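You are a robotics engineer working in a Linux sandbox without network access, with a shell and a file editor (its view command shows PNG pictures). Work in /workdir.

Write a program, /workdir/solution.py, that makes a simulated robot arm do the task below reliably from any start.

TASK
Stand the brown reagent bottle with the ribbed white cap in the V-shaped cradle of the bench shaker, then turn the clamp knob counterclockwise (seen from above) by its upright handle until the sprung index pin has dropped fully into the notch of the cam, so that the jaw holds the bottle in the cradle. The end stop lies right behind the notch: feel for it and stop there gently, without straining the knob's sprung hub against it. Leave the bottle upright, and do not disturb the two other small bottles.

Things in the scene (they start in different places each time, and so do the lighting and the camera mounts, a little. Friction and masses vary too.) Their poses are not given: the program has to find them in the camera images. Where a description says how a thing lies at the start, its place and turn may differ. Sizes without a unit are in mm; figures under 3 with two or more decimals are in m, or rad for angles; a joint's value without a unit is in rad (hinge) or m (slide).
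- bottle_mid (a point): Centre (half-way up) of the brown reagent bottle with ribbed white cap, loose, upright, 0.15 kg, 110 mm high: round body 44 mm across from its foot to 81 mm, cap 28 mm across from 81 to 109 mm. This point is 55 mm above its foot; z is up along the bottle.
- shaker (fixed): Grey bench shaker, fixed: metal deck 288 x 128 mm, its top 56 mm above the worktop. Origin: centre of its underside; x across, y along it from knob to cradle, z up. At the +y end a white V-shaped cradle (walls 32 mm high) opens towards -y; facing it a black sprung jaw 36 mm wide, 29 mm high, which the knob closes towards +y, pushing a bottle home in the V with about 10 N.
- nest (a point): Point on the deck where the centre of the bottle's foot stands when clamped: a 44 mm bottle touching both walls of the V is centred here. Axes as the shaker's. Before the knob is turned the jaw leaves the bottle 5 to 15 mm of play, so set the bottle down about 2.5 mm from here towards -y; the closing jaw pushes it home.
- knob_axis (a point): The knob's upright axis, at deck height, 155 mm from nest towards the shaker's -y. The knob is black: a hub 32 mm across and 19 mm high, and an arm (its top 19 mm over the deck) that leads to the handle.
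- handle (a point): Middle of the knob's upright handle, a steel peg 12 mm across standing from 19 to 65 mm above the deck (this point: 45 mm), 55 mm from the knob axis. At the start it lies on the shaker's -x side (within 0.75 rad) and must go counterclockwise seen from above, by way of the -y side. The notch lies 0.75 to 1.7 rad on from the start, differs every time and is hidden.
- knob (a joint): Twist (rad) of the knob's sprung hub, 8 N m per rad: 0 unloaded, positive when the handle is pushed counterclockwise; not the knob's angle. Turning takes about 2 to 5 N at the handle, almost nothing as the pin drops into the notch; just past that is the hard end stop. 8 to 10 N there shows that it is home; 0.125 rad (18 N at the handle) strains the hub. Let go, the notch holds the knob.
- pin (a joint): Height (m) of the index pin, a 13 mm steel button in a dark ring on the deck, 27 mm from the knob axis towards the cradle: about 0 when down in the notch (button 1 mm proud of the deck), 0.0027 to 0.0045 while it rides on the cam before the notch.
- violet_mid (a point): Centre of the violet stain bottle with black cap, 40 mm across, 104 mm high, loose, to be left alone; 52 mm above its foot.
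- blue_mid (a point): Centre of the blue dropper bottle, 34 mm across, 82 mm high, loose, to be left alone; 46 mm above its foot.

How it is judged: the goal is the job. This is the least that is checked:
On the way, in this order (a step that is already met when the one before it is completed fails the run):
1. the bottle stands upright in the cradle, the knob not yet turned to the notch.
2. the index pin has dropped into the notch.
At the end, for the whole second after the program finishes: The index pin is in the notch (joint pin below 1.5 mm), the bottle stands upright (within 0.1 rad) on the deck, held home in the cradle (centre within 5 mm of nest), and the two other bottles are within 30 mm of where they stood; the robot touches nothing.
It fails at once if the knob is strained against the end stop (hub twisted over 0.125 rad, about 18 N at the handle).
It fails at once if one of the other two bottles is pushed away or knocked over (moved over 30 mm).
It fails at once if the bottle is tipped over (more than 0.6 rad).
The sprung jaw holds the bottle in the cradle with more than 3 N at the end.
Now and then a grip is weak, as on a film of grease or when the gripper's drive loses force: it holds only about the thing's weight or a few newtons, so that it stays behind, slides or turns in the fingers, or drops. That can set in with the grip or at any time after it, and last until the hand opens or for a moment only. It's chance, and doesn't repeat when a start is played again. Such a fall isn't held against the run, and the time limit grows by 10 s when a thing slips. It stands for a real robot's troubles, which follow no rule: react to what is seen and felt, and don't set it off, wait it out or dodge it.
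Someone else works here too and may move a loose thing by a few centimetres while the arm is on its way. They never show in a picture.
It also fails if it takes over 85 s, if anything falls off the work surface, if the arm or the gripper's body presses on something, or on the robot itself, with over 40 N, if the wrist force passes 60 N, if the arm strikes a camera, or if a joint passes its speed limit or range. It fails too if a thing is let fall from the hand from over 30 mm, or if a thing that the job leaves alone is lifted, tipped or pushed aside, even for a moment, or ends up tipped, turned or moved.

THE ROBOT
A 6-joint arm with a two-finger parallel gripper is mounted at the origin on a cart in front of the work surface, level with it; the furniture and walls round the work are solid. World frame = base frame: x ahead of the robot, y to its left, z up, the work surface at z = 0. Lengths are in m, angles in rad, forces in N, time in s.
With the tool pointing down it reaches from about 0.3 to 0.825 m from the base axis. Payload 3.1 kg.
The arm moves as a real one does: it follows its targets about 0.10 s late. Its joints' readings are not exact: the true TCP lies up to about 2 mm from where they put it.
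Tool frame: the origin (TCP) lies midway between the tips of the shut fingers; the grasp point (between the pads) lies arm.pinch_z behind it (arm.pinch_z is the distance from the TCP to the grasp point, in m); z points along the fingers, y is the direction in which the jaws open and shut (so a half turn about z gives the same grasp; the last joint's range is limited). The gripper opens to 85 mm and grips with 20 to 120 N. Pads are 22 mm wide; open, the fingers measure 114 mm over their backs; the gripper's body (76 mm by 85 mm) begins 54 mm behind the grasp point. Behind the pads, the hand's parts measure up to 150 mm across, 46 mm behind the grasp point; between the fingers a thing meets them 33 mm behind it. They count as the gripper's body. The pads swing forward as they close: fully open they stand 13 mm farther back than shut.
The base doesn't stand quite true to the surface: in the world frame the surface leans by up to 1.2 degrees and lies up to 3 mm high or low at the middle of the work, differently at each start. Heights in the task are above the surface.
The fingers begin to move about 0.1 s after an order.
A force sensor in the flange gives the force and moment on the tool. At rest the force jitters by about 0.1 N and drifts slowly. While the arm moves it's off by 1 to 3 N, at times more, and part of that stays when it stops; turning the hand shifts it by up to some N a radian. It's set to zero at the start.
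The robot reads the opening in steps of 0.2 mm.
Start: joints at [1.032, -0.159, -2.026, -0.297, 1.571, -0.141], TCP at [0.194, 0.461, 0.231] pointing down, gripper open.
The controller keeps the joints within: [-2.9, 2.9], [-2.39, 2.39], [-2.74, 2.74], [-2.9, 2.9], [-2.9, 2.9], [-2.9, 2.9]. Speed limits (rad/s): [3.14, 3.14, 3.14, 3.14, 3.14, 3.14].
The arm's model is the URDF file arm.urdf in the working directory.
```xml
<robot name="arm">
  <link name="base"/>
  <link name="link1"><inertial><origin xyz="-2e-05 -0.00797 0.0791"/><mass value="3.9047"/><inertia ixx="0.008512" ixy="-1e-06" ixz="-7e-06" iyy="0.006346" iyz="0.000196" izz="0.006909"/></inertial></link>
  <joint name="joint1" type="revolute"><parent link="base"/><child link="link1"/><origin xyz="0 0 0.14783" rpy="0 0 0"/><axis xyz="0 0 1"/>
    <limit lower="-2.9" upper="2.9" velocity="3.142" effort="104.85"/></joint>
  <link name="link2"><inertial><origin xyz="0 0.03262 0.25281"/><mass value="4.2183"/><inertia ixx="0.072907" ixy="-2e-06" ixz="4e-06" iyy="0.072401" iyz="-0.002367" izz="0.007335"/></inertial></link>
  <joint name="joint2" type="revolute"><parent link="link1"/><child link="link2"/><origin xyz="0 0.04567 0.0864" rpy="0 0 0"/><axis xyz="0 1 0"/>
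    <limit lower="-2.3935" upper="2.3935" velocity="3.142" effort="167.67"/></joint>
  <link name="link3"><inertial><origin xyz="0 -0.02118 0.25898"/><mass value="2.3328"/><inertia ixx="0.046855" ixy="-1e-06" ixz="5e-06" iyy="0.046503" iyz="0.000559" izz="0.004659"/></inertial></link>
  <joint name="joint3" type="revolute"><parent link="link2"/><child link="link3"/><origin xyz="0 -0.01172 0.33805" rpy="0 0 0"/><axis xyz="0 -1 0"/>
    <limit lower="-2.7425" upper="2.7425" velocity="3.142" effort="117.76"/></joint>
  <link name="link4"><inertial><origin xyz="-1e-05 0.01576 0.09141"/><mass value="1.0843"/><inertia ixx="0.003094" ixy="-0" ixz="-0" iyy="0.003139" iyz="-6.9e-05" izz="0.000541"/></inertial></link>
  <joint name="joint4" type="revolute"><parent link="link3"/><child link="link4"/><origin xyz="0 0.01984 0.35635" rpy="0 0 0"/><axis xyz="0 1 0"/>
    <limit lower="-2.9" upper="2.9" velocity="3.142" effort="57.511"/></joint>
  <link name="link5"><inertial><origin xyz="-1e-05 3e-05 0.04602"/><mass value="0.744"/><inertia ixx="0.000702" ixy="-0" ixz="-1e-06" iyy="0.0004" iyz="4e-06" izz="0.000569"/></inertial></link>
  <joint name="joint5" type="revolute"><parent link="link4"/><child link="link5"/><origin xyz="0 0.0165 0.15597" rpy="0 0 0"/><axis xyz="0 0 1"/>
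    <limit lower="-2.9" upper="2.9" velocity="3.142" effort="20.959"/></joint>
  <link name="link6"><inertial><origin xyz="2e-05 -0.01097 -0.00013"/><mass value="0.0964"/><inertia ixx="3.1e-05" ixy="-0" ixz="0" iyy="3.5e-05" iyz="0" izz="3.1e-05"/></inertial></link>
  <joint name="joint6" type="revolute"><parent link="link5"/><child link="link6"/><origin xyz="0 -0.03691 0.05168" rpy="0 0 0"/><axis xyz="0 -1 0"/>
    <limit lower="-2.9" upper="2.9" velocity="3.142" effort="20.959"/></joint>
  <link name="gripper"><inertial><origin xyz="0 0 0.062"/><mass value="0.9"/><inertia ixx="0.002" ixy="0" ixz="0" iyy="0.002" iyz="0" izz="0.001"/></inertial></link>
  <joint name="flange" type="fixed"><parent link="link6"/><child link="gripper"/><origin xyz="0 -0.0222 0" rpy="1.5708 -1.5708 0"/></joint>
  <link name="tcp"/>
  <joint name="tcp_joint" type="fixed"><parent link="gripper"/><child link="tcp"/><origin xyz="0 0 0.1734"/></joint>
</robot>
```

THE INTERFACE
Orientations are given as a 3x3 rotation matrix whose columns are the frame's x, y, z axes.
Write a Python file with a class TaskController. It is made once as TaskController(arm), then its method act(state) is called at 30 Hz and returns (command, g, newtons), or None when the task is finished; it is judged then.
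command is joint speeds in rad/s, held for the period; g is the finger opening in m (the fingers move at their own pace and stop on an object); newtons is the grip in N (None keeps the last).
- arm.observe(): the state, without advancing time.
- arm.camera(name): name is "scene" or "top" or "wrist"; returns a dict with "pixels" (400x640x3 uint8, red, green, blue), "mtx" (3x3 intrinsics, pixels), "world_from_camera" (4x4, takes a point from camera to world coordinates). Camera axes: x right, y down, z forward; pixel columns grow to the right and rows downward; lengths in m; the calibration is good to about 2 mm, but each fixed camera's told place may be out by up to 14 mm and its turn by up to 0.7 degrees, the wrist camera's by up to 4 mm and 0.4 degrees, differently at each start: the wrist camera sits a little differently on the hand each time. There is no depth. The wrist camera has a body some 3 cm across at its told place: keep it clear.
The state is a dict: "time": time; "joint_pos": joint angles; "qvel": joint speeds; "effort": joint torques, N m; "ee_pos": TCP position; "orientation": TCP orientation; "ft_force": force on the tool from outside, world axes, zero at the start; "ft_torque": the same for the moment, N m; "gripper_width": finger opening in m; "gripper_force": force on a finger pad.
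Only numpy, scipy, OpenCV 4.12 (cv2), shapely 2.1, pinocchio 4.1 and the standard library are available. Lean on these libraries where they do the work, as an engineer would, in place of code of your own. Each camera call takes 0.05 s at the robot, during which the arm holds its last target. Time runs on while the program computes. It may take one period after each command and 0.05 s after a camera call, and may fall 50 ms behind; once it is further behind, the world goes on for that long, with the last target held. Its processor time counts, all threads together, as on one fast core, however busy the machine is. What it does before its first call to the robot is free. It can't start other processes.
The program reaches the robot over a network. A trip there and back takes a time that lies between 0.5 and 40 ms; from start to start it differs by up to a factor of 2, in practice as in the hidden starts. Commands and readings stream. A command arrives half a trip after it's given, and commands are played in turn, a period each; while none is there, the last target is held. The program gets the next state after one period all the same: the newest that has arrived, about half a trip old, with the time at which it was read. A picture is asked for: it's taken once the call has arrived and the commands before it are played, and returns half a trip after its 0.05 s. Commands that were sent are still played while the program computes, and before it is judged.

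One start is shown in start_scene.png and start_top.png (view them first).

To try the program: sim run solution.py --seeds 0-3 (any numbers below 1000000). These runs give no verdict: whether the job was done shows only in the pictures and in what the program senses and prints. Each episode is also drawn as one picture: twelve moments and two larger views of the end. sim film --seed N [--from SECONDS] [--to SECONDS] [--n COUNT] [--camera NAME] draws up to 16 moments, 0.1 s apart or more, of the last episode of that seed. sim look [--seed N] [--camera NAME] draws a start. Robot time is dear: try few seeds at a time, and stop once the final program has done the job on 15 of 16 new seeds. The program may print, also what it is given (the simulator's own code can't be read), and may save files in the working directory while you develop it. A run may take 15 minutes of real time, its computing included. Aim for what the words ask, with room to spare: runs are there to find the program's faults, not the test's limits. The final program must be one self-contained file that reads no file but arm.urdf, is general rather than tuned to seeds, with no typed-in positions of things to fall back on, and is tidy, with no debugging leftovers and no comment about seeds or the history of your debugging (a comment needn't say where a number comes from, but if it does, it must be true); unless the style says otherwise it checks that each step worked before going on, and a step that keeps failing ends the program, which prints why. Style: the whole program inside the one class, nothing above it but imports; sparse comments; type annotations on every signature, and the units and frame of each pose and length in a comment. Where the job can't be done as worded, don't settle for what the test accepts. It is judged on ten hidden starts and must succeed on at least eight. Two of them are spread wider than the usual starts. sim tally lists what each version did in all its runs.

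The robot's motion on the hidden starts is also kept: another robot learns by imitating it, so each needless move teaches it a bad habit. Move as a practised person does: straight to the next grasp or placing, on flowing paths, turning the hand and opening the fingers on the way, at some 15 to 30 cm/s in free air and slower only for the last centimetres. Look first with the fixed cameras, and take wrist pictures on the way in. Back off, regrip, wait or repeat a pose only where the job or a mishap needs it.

View /workdir/start_scene.png

View /workdir/start_top.png

```bash
cd /workdir; ls -la; sim --help; sim run --help; sim look --help; sim film --help; nproc
```

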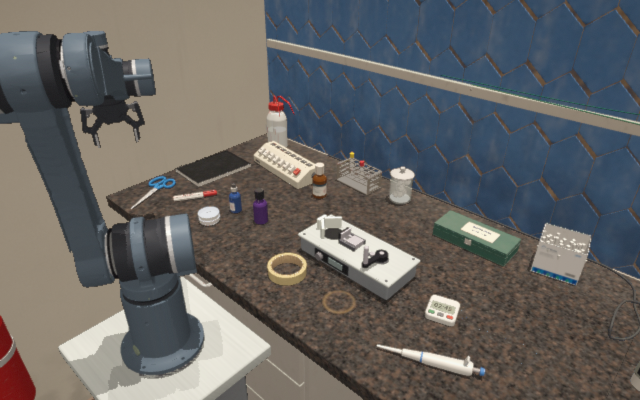

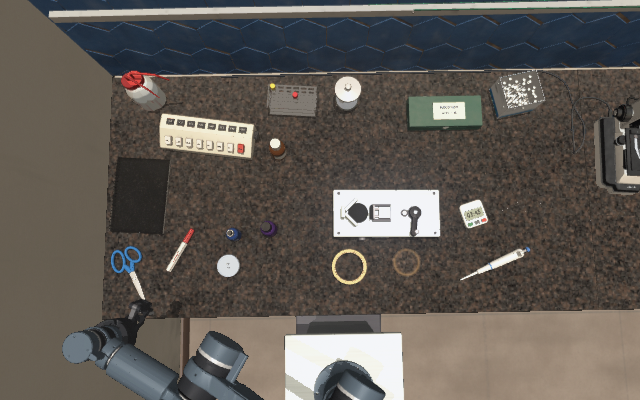

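```text
total 744
drwxr-xr-x  3 agent agent   4096 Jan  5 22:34 .
drwxr-xr-x 23 root  root    4096 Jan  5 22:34 ..
-rw-r--r--  1 agent agent   3044 Jan  1  1970 arm.urdf
drwxr-xr-x  2 agent agent   4096 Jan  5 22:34 pics
-rw-r--r--  1 agent agent 366550 Jan  1  1970 start_scene.png
-rw-r--r--  1 agent agent 374184 Jan  1  1970 start_top.png
usage: sim [-h] {run,look,film,tally} ...

positional arguments:
  {run,look,film,tally}

options:
  -h, --help            show this help message and exit
usage: sim run [-h] [--seeds SEEDS] [--film] program

positional arguments:
  program

options:
  -h, --help     show this help message and exit
  --seeds SEEDS
  --film
usage: sim look [-h] [--seed SEED] [--camera CAMERA]

options:
  -h, --help       show this help message and exit
  --seed SEED
  --camera CAMERA
usage: sim film [-h] [--seed SEED] [--from START] [--to STOP] [--n N]
                [--camera CAMERA]

options:
  -h, --help       show this help message and exit
  --seed SEED
  --from START
  --to STOP
  --n N
  --camera CAMERA
4
```

```bash
cd /workdir; for s in 0 1 2 3; do sim look --seed $s --camera top; done; sim look --seed 0 --camera wrist; sim look --seed 1; ls pics; sim tally
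```

```text
picture: /workdir/pics/look_1.png
picture: /workdir/pics/look_2.png
picture: /workdir/pics/look_3.png
picture: /workdir/pics/look_4.png
picture: /workdir/pics/look_5.png
picture: /workdir/pics/look_6.png
look_1.png
look_2.png
look_3.png
look_4.png
look_5.png
look_6.png
no runs yet
```

```bash
cd /workdir; python3 -c "
import cv2,numpy as np
a=[cv2.imread(f'pics/look_{i}.png') for i in range(1,7)]
print([x.shape for x in a])
cv2.imwrite('m.png',np.vstack([np.hstack(a[i:i+2]) for i in (0,2,4)]))"
```

View /workdir/m.png

```text
[(400, 640, 3), (400, 640, 3), (400, 640, 3), (400, 640, 3), (400, 640, 3), (400, 640, 3)]
```

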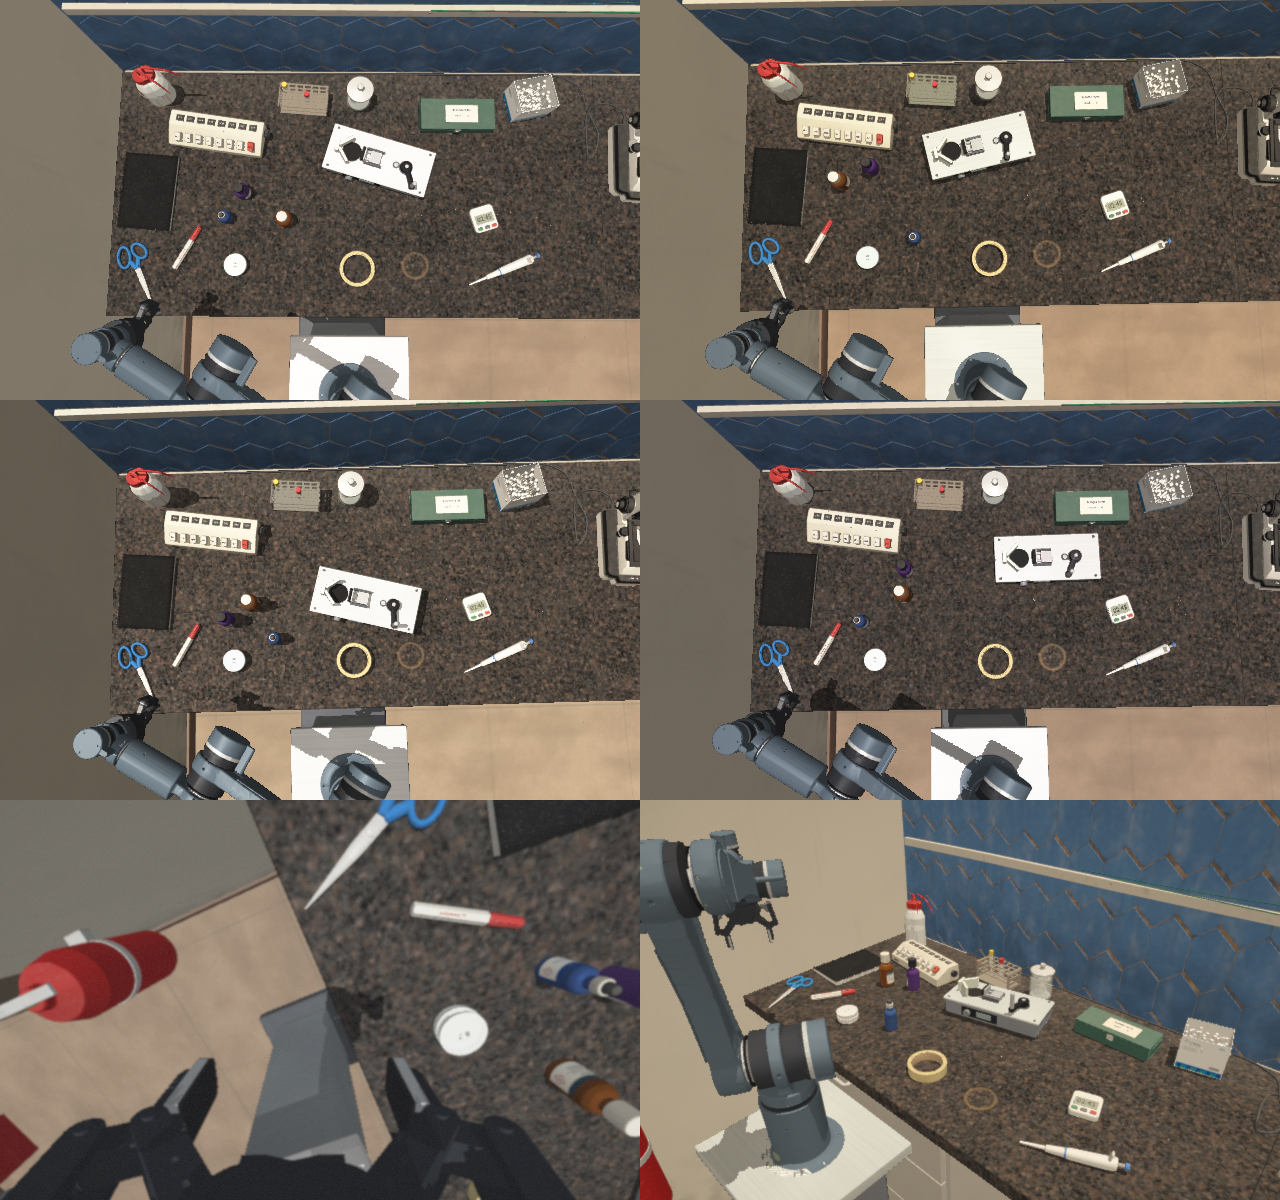

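```bash
cd /workdir; mkdir -p d; cat > cap.py <<'E'
import numpy as np, pickle, time, os
class TaskController:
    def __init__(s, arm):
        s.arm=arm
    def act(s, st):
        d={n:s.arm.camera(n) for n in ('scene','top','wrist')}
        d['st']=st
        pickle.dump(d,open(f'd/cap_{time.time():.3f}_{os.getpid()}.pkl','wb'))
        np.set_printoptions(precision=4,suppress=True)
        print(s.arm.pinch_z, st)
        for n in ('scene','top','wrist'): print(n,d[n]['mtx'],d[n]['world_from_camera'],sep='\n')
        T=np.eye(4);T[:3,:3]=st['orientation'];T[:3,3]=st['ee_pos']
        print(np.linalg.inv(T)@d['wrist']['world_from_camera'])
        return None
E
time sim run cap.py --seeds 0-1; ls d
```

```text
seed 0: ran (1.46 s)
  peaks (forces smoothed over 0.04 s; joint_speed as a share of its limit): {'wrist_N': 0.07, 'joint_speed': 0.0}
  printed:
    0.0187 {'time': 0.0, 'joint_pos': array([ 1.0329, -0.1585, -2.0329, -0.2894,  1.5735, -0.141 ]), 'qvel': array([ 0.0004, -0.0015, -0.0021, -0.0008, -0.0021, -0.0002]), 'effort': array([ -0.032 , -23.6874,  18.2142,  -4.4483,  -0.011 ,   0.0073]), 'ee_pos': array([0.1907, 0.458 , 0.2261]), 'orientation': array([[ 0.3865,  0.9222, -0.0096],
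           [ 0.9222, -0.3866, -0.0108],
           [-0.0137, -0.0047, -0.9999]]), 'ft_force': array([0., 0., 0.]), 'ft_torque': array([-0.    , -0.0005,  0.0003]), 'gripper_force': 0.0, 'gripper_width': 0.08547}
    scene
    [[470.7014   0.     318.4719]
     [  0.     470.7014 200.4641]
     [  0.       0.       1.    ]]
    [[ 0.6623 -0.4066  0.6293 -0.2941]
     [-0.748  -0.3104  0.5867 -0.7106]
     [-0.0432 -0.8592 -0.5097  0.7275]
     [ 0.      0.      0.      1.    ]]
    top
    [[501.5264   0.     329.5647]
     [  0.     501.5264 198.4072]
     [  0.       0.       1.    ]]
    [[-0.0031 -0.9907  0.1359  0.3398]
     [-0.9999  0.0043  0.0092  0.0415]
     [-0.0097 -0.1359 -0.9907  1.3949]
     [ 0.      0.      0.      1.    ]]
    wrist
    [[291.4898   0.     315.2704]
     [  0.     291.4898 197.3536]
     [  0.       0.       1.    ]]
    [[ 0.922  -0.3651 -0.1292  0.2308]
     [-0.3873 -0.8725 -0.2979  0.5302]
     [-0.004   0.3247 -0.9458  0.3675]
     [ 0.      0.      0.      1.    ]]
    [[-0.0007 -0.9502 -0.3117  0.0802]
     [ 1.     -0.0009  0.0004  0.0084]
     [-0.0007 -0.3117  0.9502 -0.1425]
     [ 0.      0.      0.      1.    ]]
seed 1: ran (1.45 s)
  peaks (forces smoothed over 0.04 s; joint_speed as a share of its limit): {'wrist_N': 0.14, 'joint_speed': 0.0}
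  printed:
    0.0187 {'time': 0.0, 'joint_pos': array([ 1.0366, -0.1585, -2.0329, -0.2894,  1.5744, -0.141 ]), 'qvel': array([ 0.0013, -0.0005, -0.0017, -0.    ,  0.003 ,  0.0019]), 'effort': array([ -0.2426, -23.2279,  18.2712,  -4.4483,   0.0018,   0.0169]), 'ee_pos': array([0.1888, 0.4588, 0.2261]), 'orientation': array([[ 0.3831,  0.9237, -0.0103],
           [ 0.9236, -0.3832, -0.0104],
           [-0.0135, -0.0055, -0.9999]]), 'ft_force': array([0., 0., 0.]), 'ft_torque': array([0.0056, 0.0038, 0.0021]), 'gripper_force': 0.0, 'gripper_width': 0.08547}
    scene
    [[470.7014   0.     318.4719]
     [  0.     470.7014 200.4641]
     [  0.       0.       1.    ]]
    [[ 0.6721 -0.3955  0.626  -0.2626]
     [-0.7403 -0.341   0.5794 -0.6809]
     [-0.0156 -0.8528 -0.522   0.7414]
     [ 0.      0.      0.      1.    ]]
    top
    [[501.5264   0.     329.5647]
     [  0.     501.5264 198.4072]
     [  0.       0.       1.    ]]
    [[-0.0189 -0.9952  0.0961  0.3521]
     [-0.9998  0.0188 -0.0025  0.0508]
     [ 0.0007 -0.0961 -0.9954  1.3838]
     [ 0.      0.      0.      1.    ]]
    wrist
    [[291.4898   0.     315.2704]
     [  0.     291.4898 197.3536]
     [  0.       0.       1.    ]]
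    [[ 0.9234 -0.3616 -0.1288  0.2287]
     [-0.3838 -0.874  -0.2979  0.5312]
     [-0.0048  0.3245 -0.9459  0.3675]
     [ 0.      0.      0.      1.    ]]
    [[-0.0007 -0.9502 -0.3117  0.0802]
     [ 1.     -0.0009  0.0005  0.0084]
     [-0.0007 -0.3117  0.9502 -0.1425]
     [ 0.      0.      0.      1.    ]]
2 run
cap_1799188689.501_995.pkl
cap_1799188689.891_994.pkl

real	0m3.655s
user	0m0.033s
sys	0m0.000s
```

```bash
cd /workdir; rm d/*; cat > cap.py <<'E'
import numpy as np, pickle, time, os
class TaskController:
    def __init__(s, arm):
        s.arm=arm
    def act(s, st):
        d={n:s.arm.camera(n) for n in ('scene','top','wrist')}
        d['st']=st
        f=f'd/tmp_{time.time():.3f}_{os.getpid()}.pkl'
        pickle.dump(d,open(f,'wb')); print('FILE',f)
        return None
E
cat > r.py <<'E'
import sys,subprocess,re,os
prog,seeds,tag=sys.argv[1:4]
o=subprocess.run(['sim','run',prog,'--seeds',seeds],capture_output=True,text=True)
s=None
for l in (o.stdout+o.stderr).splitlines():
    m=re.match(r'seed (\d+)',l)
    if m: s=m[1]
    m=re.search(r'FILE (\S+)',l)
    if m: os.rename(m[1],f'd/{tag}_{s}.pkl')
    else: print(l)
E
python3 r.py cap.py 0-23 cap | grep -c ran
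python3 -c "
import cv2,numpy as np,pickle
D=[pickle.load(open(f'd/cap_{i}.pkl','rb')) for i in range(24)]
a=[d['top']['pixels'][80:290,160:500,::-1] for d in D]
cv2.imwrite('m.png',np.vstack([np.hstack(a[i:i+4]) for i in range(0,24,4)]))
a=[d['scene']['pixels'][100:310,160:500,::-1] for d in D]
cv2.imwrite('m2.png',np.vstack([np.hstack(a[i:i+4]) for i in range(0,24,4)]))
cv2.imwrite('m3.png',np.vstack([cv2.resize(D[2][n]['pixels'][150:280,200:440,::-1],None,fx=5,fy=5,interpolation=cv2.INTER_CUBIC) for n in ('top','scene')]))
"
```

View /workdir/m.png

View /workdir/m2.png

View /workdir/m3.png

```text
24
```

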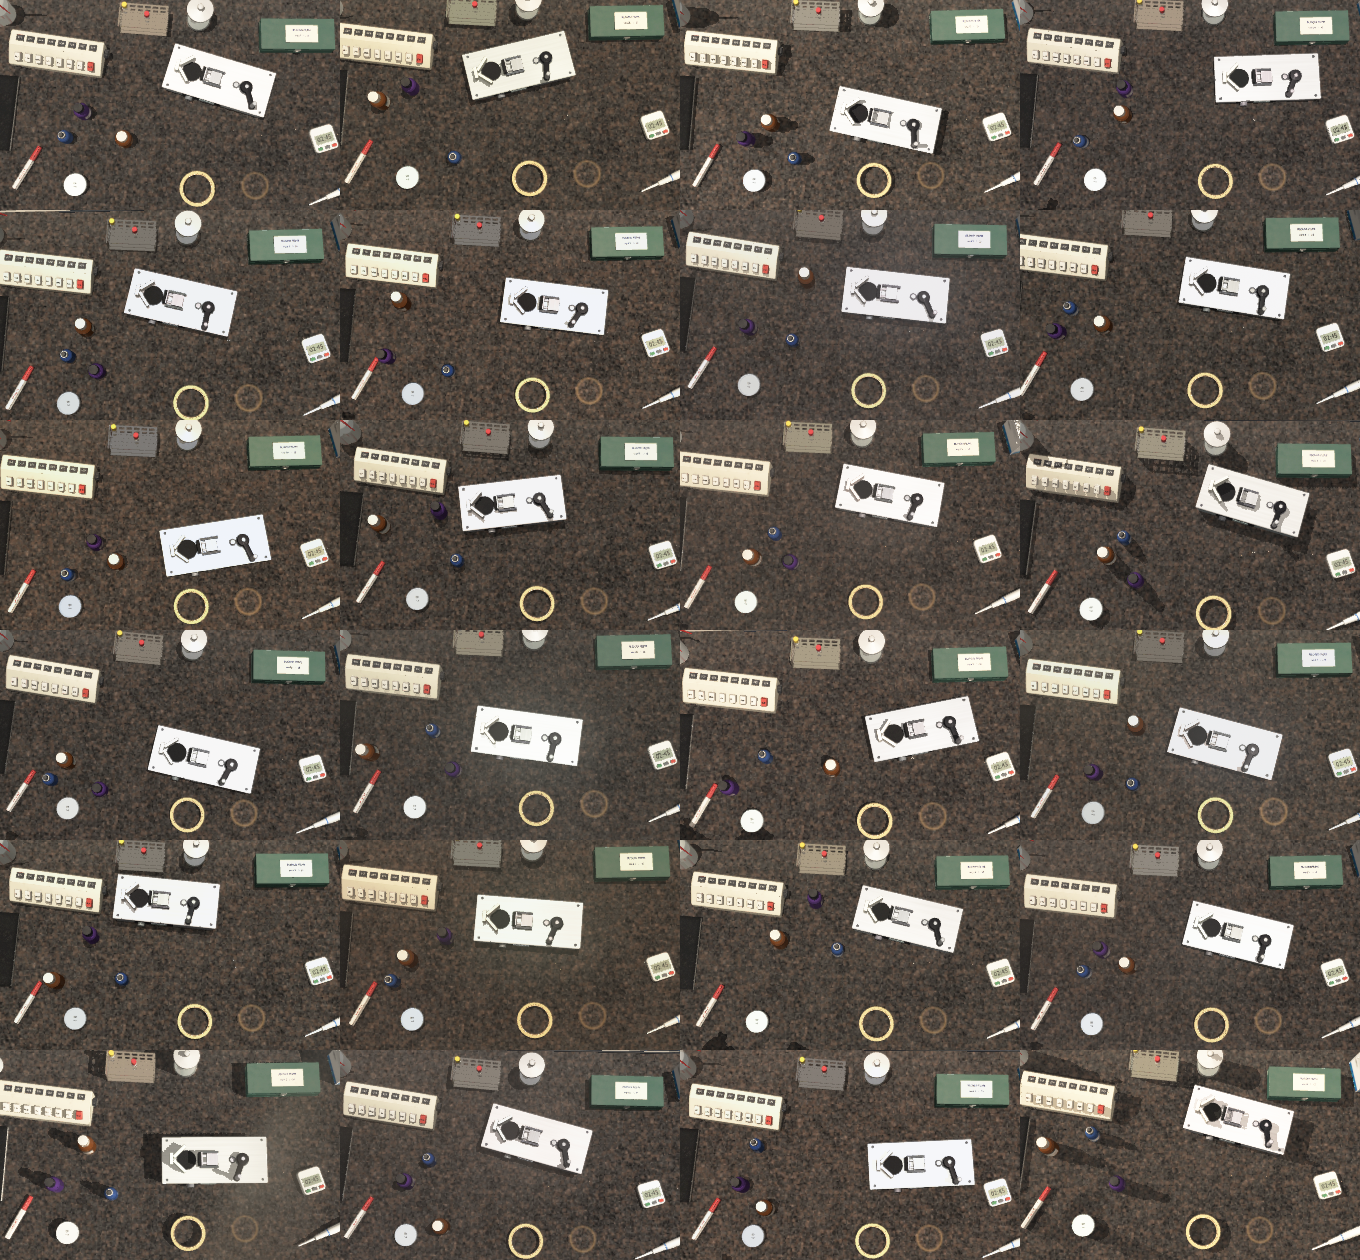

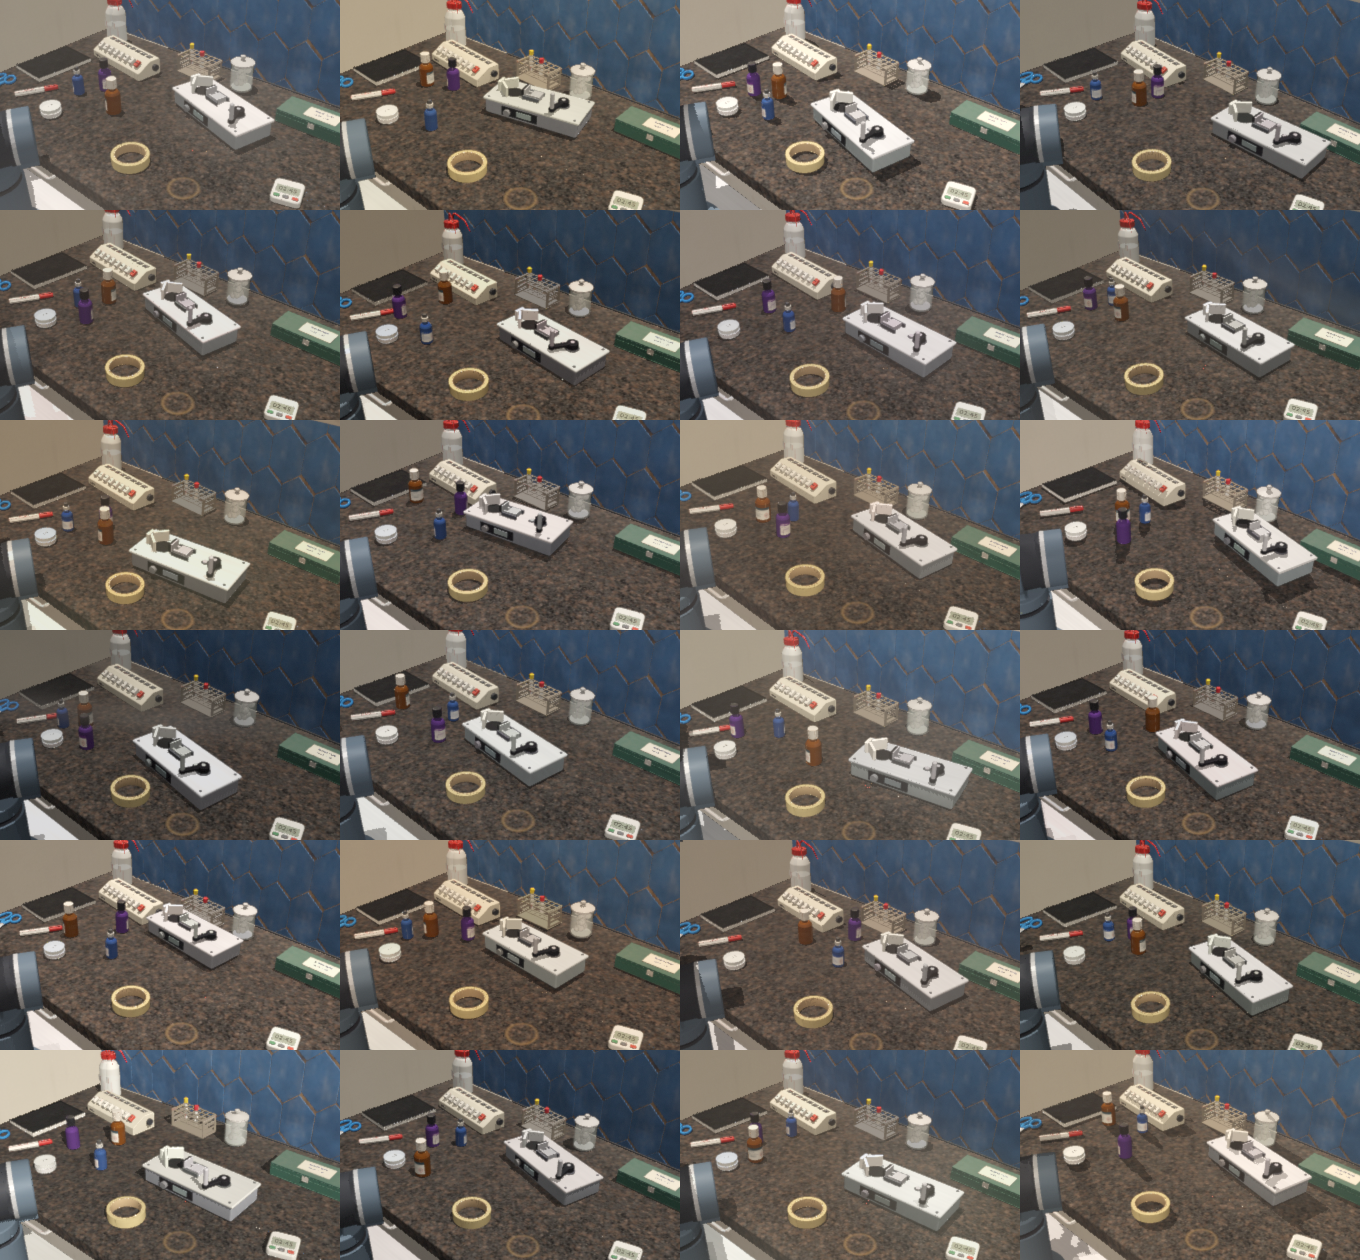

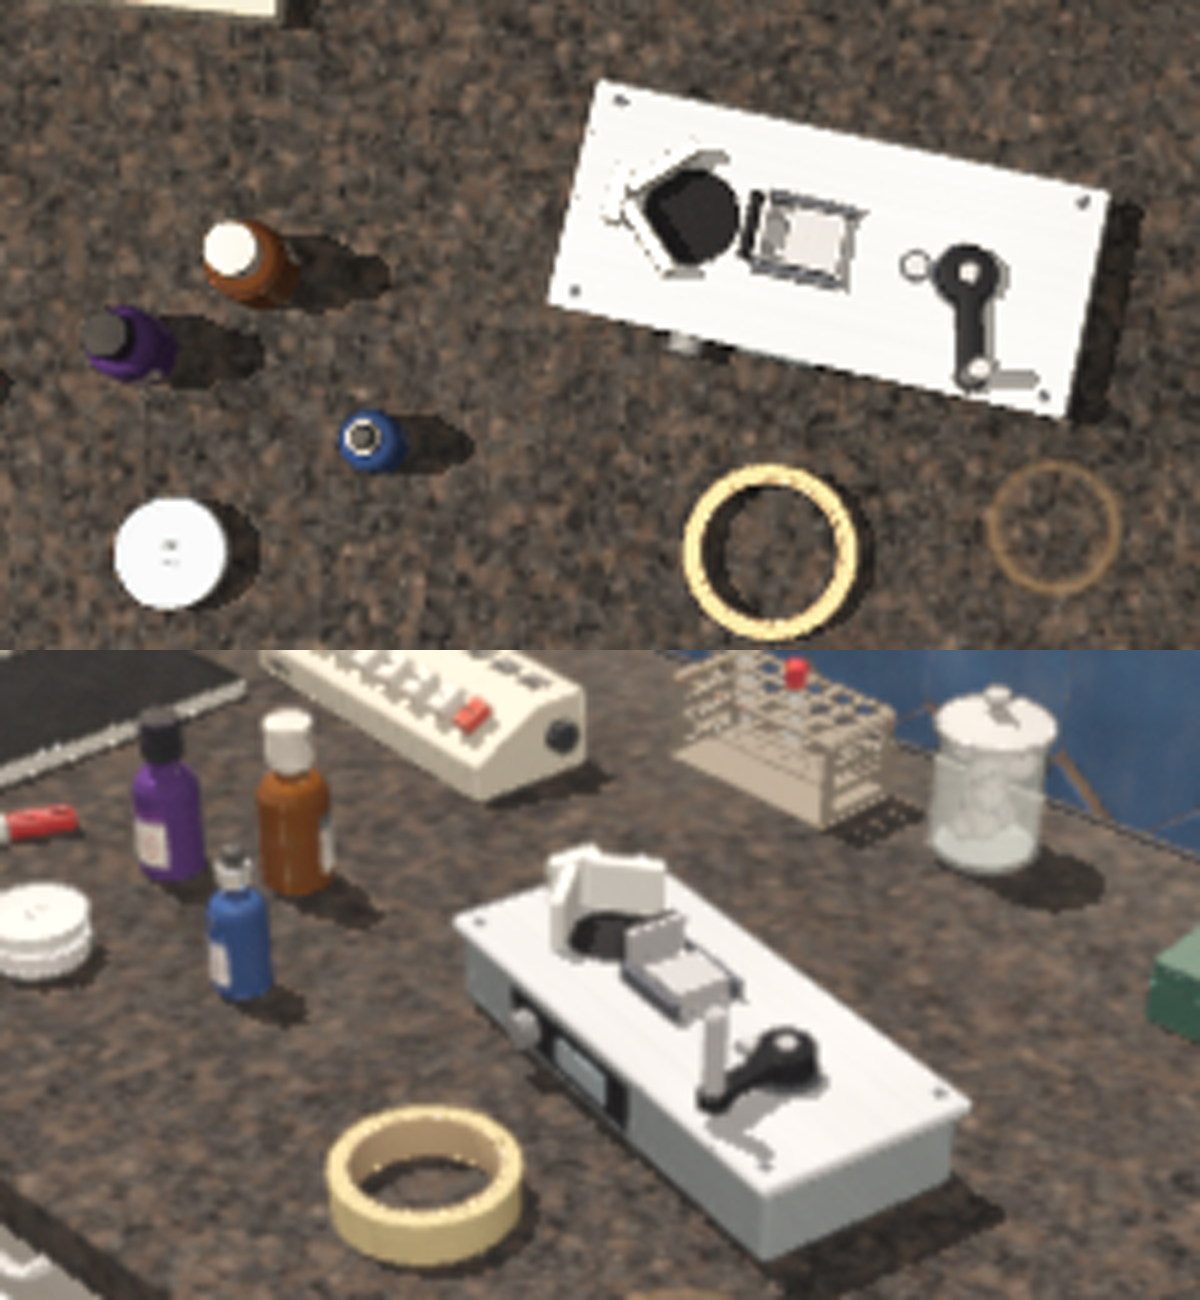

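```bash
cd /workdir; cat > t1.py <<'E'
import cv2,numpy as np,pickle
def back(c,uv,z):
    T=c['world_from_camera'];r=np.c_[uv,np.ones(len(uv))]@np.linalg.inv(c['mtx']).T@T[:3,:3].T
    return T[:3,3]+r*((z-T[2,3])/r[:,2])[:,None]
def proj(c,P):
    T=c['world_from_camera'];p=(P-T[:3,3])@T[:3,:3]@c['mtx'].T
    return p[...,:2]/p[...,2:]
def coarse(c):
    g=c['pixels'].min(2);best=None;caps=[]
    for k in cv2.findContours((g>150).astype('u1'),cv2.RETR_EXTERNAL,cv2.CHAIN_APPROX_NONE)[0]:
        if len(k)<12: continue
        (x,y),(w,h),a=cv2.minAreaRect(back(c,k[:,0],.056)[:,:2].astype('f4'))
        if w>h:w,h,a=h,w,a-90
        e=abs(w-.128)+abs(h-.288)
        if best is None or e<best[0]:best=(e,x,y,np.radians(a),w,h)
        P=back(c,k[:,0],.109)[:,:2].astype('f4');(x,y),r=cv2.minEnclosingCircle(P)
        if .011<r<.019 and cv2.contourArea(P)>.65*np.pi*r*r:caps.append((x,y,r))
    return best,caps
if __name__=='__main__':
  acc=[]
  for i in range(24):
    c=pickle.load(open(f'd/cap_{i}.pkl','rb'))['top'];b,caps=coarse(c)
    print(i,np.round(b,3),np.round(caps,3).tolist())
    _,x,y,a,_,_=b
    Y,X=np.meshgrid(np.arange(.16,-.16,-.00025),np.arange(.08,-.08,-.00025))
    P=np.stack([x+np.cos(a)*X-np.sin(a)*Y,y+np.sin(a)*X+np.cos(a)*Y,X*0+.056],-1)
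    acc.append(cv2.remap(c['pixels'],proj(c,P).astype('f4'),None,1))
  cv2.imwrite('m.png',np.mean(acc,0)[...,::-1].astype('u1'))
E
python3 t1.py
```

View /workdir/m.png

```text
0 [ 0.009  0.625 -0.078 -0.302  0.137  0.288] [[0.471, 0.179, 0.013]]
1 [0.007 0.625 0.021 0.22  0.125 0.284] [[0.539, 0.398, 0.013]]
2 [ 0.008  0.501 -0.053 -0.253  0.136  0.288] [[0.508, 0.265, 0.014]]
3 [ 0.009  0.606 -0.178  0.022  0.136  0.287] [[0.515, 0.221, 0.013]]
4 [ 0.006  0.589  0.004 -0.264  0.126  0.284] [[0.534, 0.266, 0.013]]
5 [ 0.007  0.569 -0.085 -0.154  0.125  0.284] [[0.596, 0.337, 0.013]]
6 [ 0.001  0.594 -0.094 -0.087  0.127  0.288] [[0.639, 0.156, 0.013]]
7 [ 0.002  0.607 -0.104 -0.174  0.127  0.286] [[0.512, 0.251, 0.013]]
8 [ 0.001  0.493 -0.096  0.129  0.127  0.288] [[0.457, 0.176, 0.013]]
9 [0.004 0.62  0.057 0.123 0.126 0.286] [[0.561, 0.424, 0.013]]
10 [ 0.003  0.619 -0.09  -0.226  0.129  0.285] [[0.463, 0.294, 0.013]]
11 [ 0.004  0.618 -0.123 -0.28   0.126  0.286] [[0.464, 0.268, 0.013]]
12 [ 0.009  0.477 -0.05  -0.209  0.135  0.286] [[0.47, 0.328, 0.013]]
13 [ 0.     0.539  0.01  -0.16   0.128  0.288] [[0.505, 0.445, 0.013]]
14 [ 0.008  0.568 -0.14   0.185  0.136  0.288] [[0.471, 0.106, 0.014]]
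15 [ 0.003  0.52  -0.041 -0.276  0.126  0.286] [[0.574, 0.199, 0.013]]
16 [ 0.002  0.655  0.046 -0.106  0.127  0.287] [[0.435, 0.356, 0.013]]
17 [ 0.004  0.579 -0.    -0.103  0.126  0.286] [[0.49, 0.326, 0.013]]
18 [ 0.006  0.618 -0.098 -0.259  0.13   0.284] [[0.568, 0.257, 0.013]]
19 [ 0.004  0.585 -0.082 -0.264  0.126  0.285] [[0.505, 0.223, 0.013]]
20 [ 0.009  0.52  -0.11  -0.01   0.136  0.289] [[0.571, 0.241, 0.016]]
21 [ 0.002  0.627 -0.033 -0.252  0.128  0.289] [[0.379, 0.227, 0.013]]
22 [ 0.008  0.533 -0.154  0.055  0.136  0.288] [[0.415, 0.272, 0.013]]
23 [ 0.003  0.64  -0.12  -0.247  0.131  0.288] [[0.556, 0.405, 0.014]]
```

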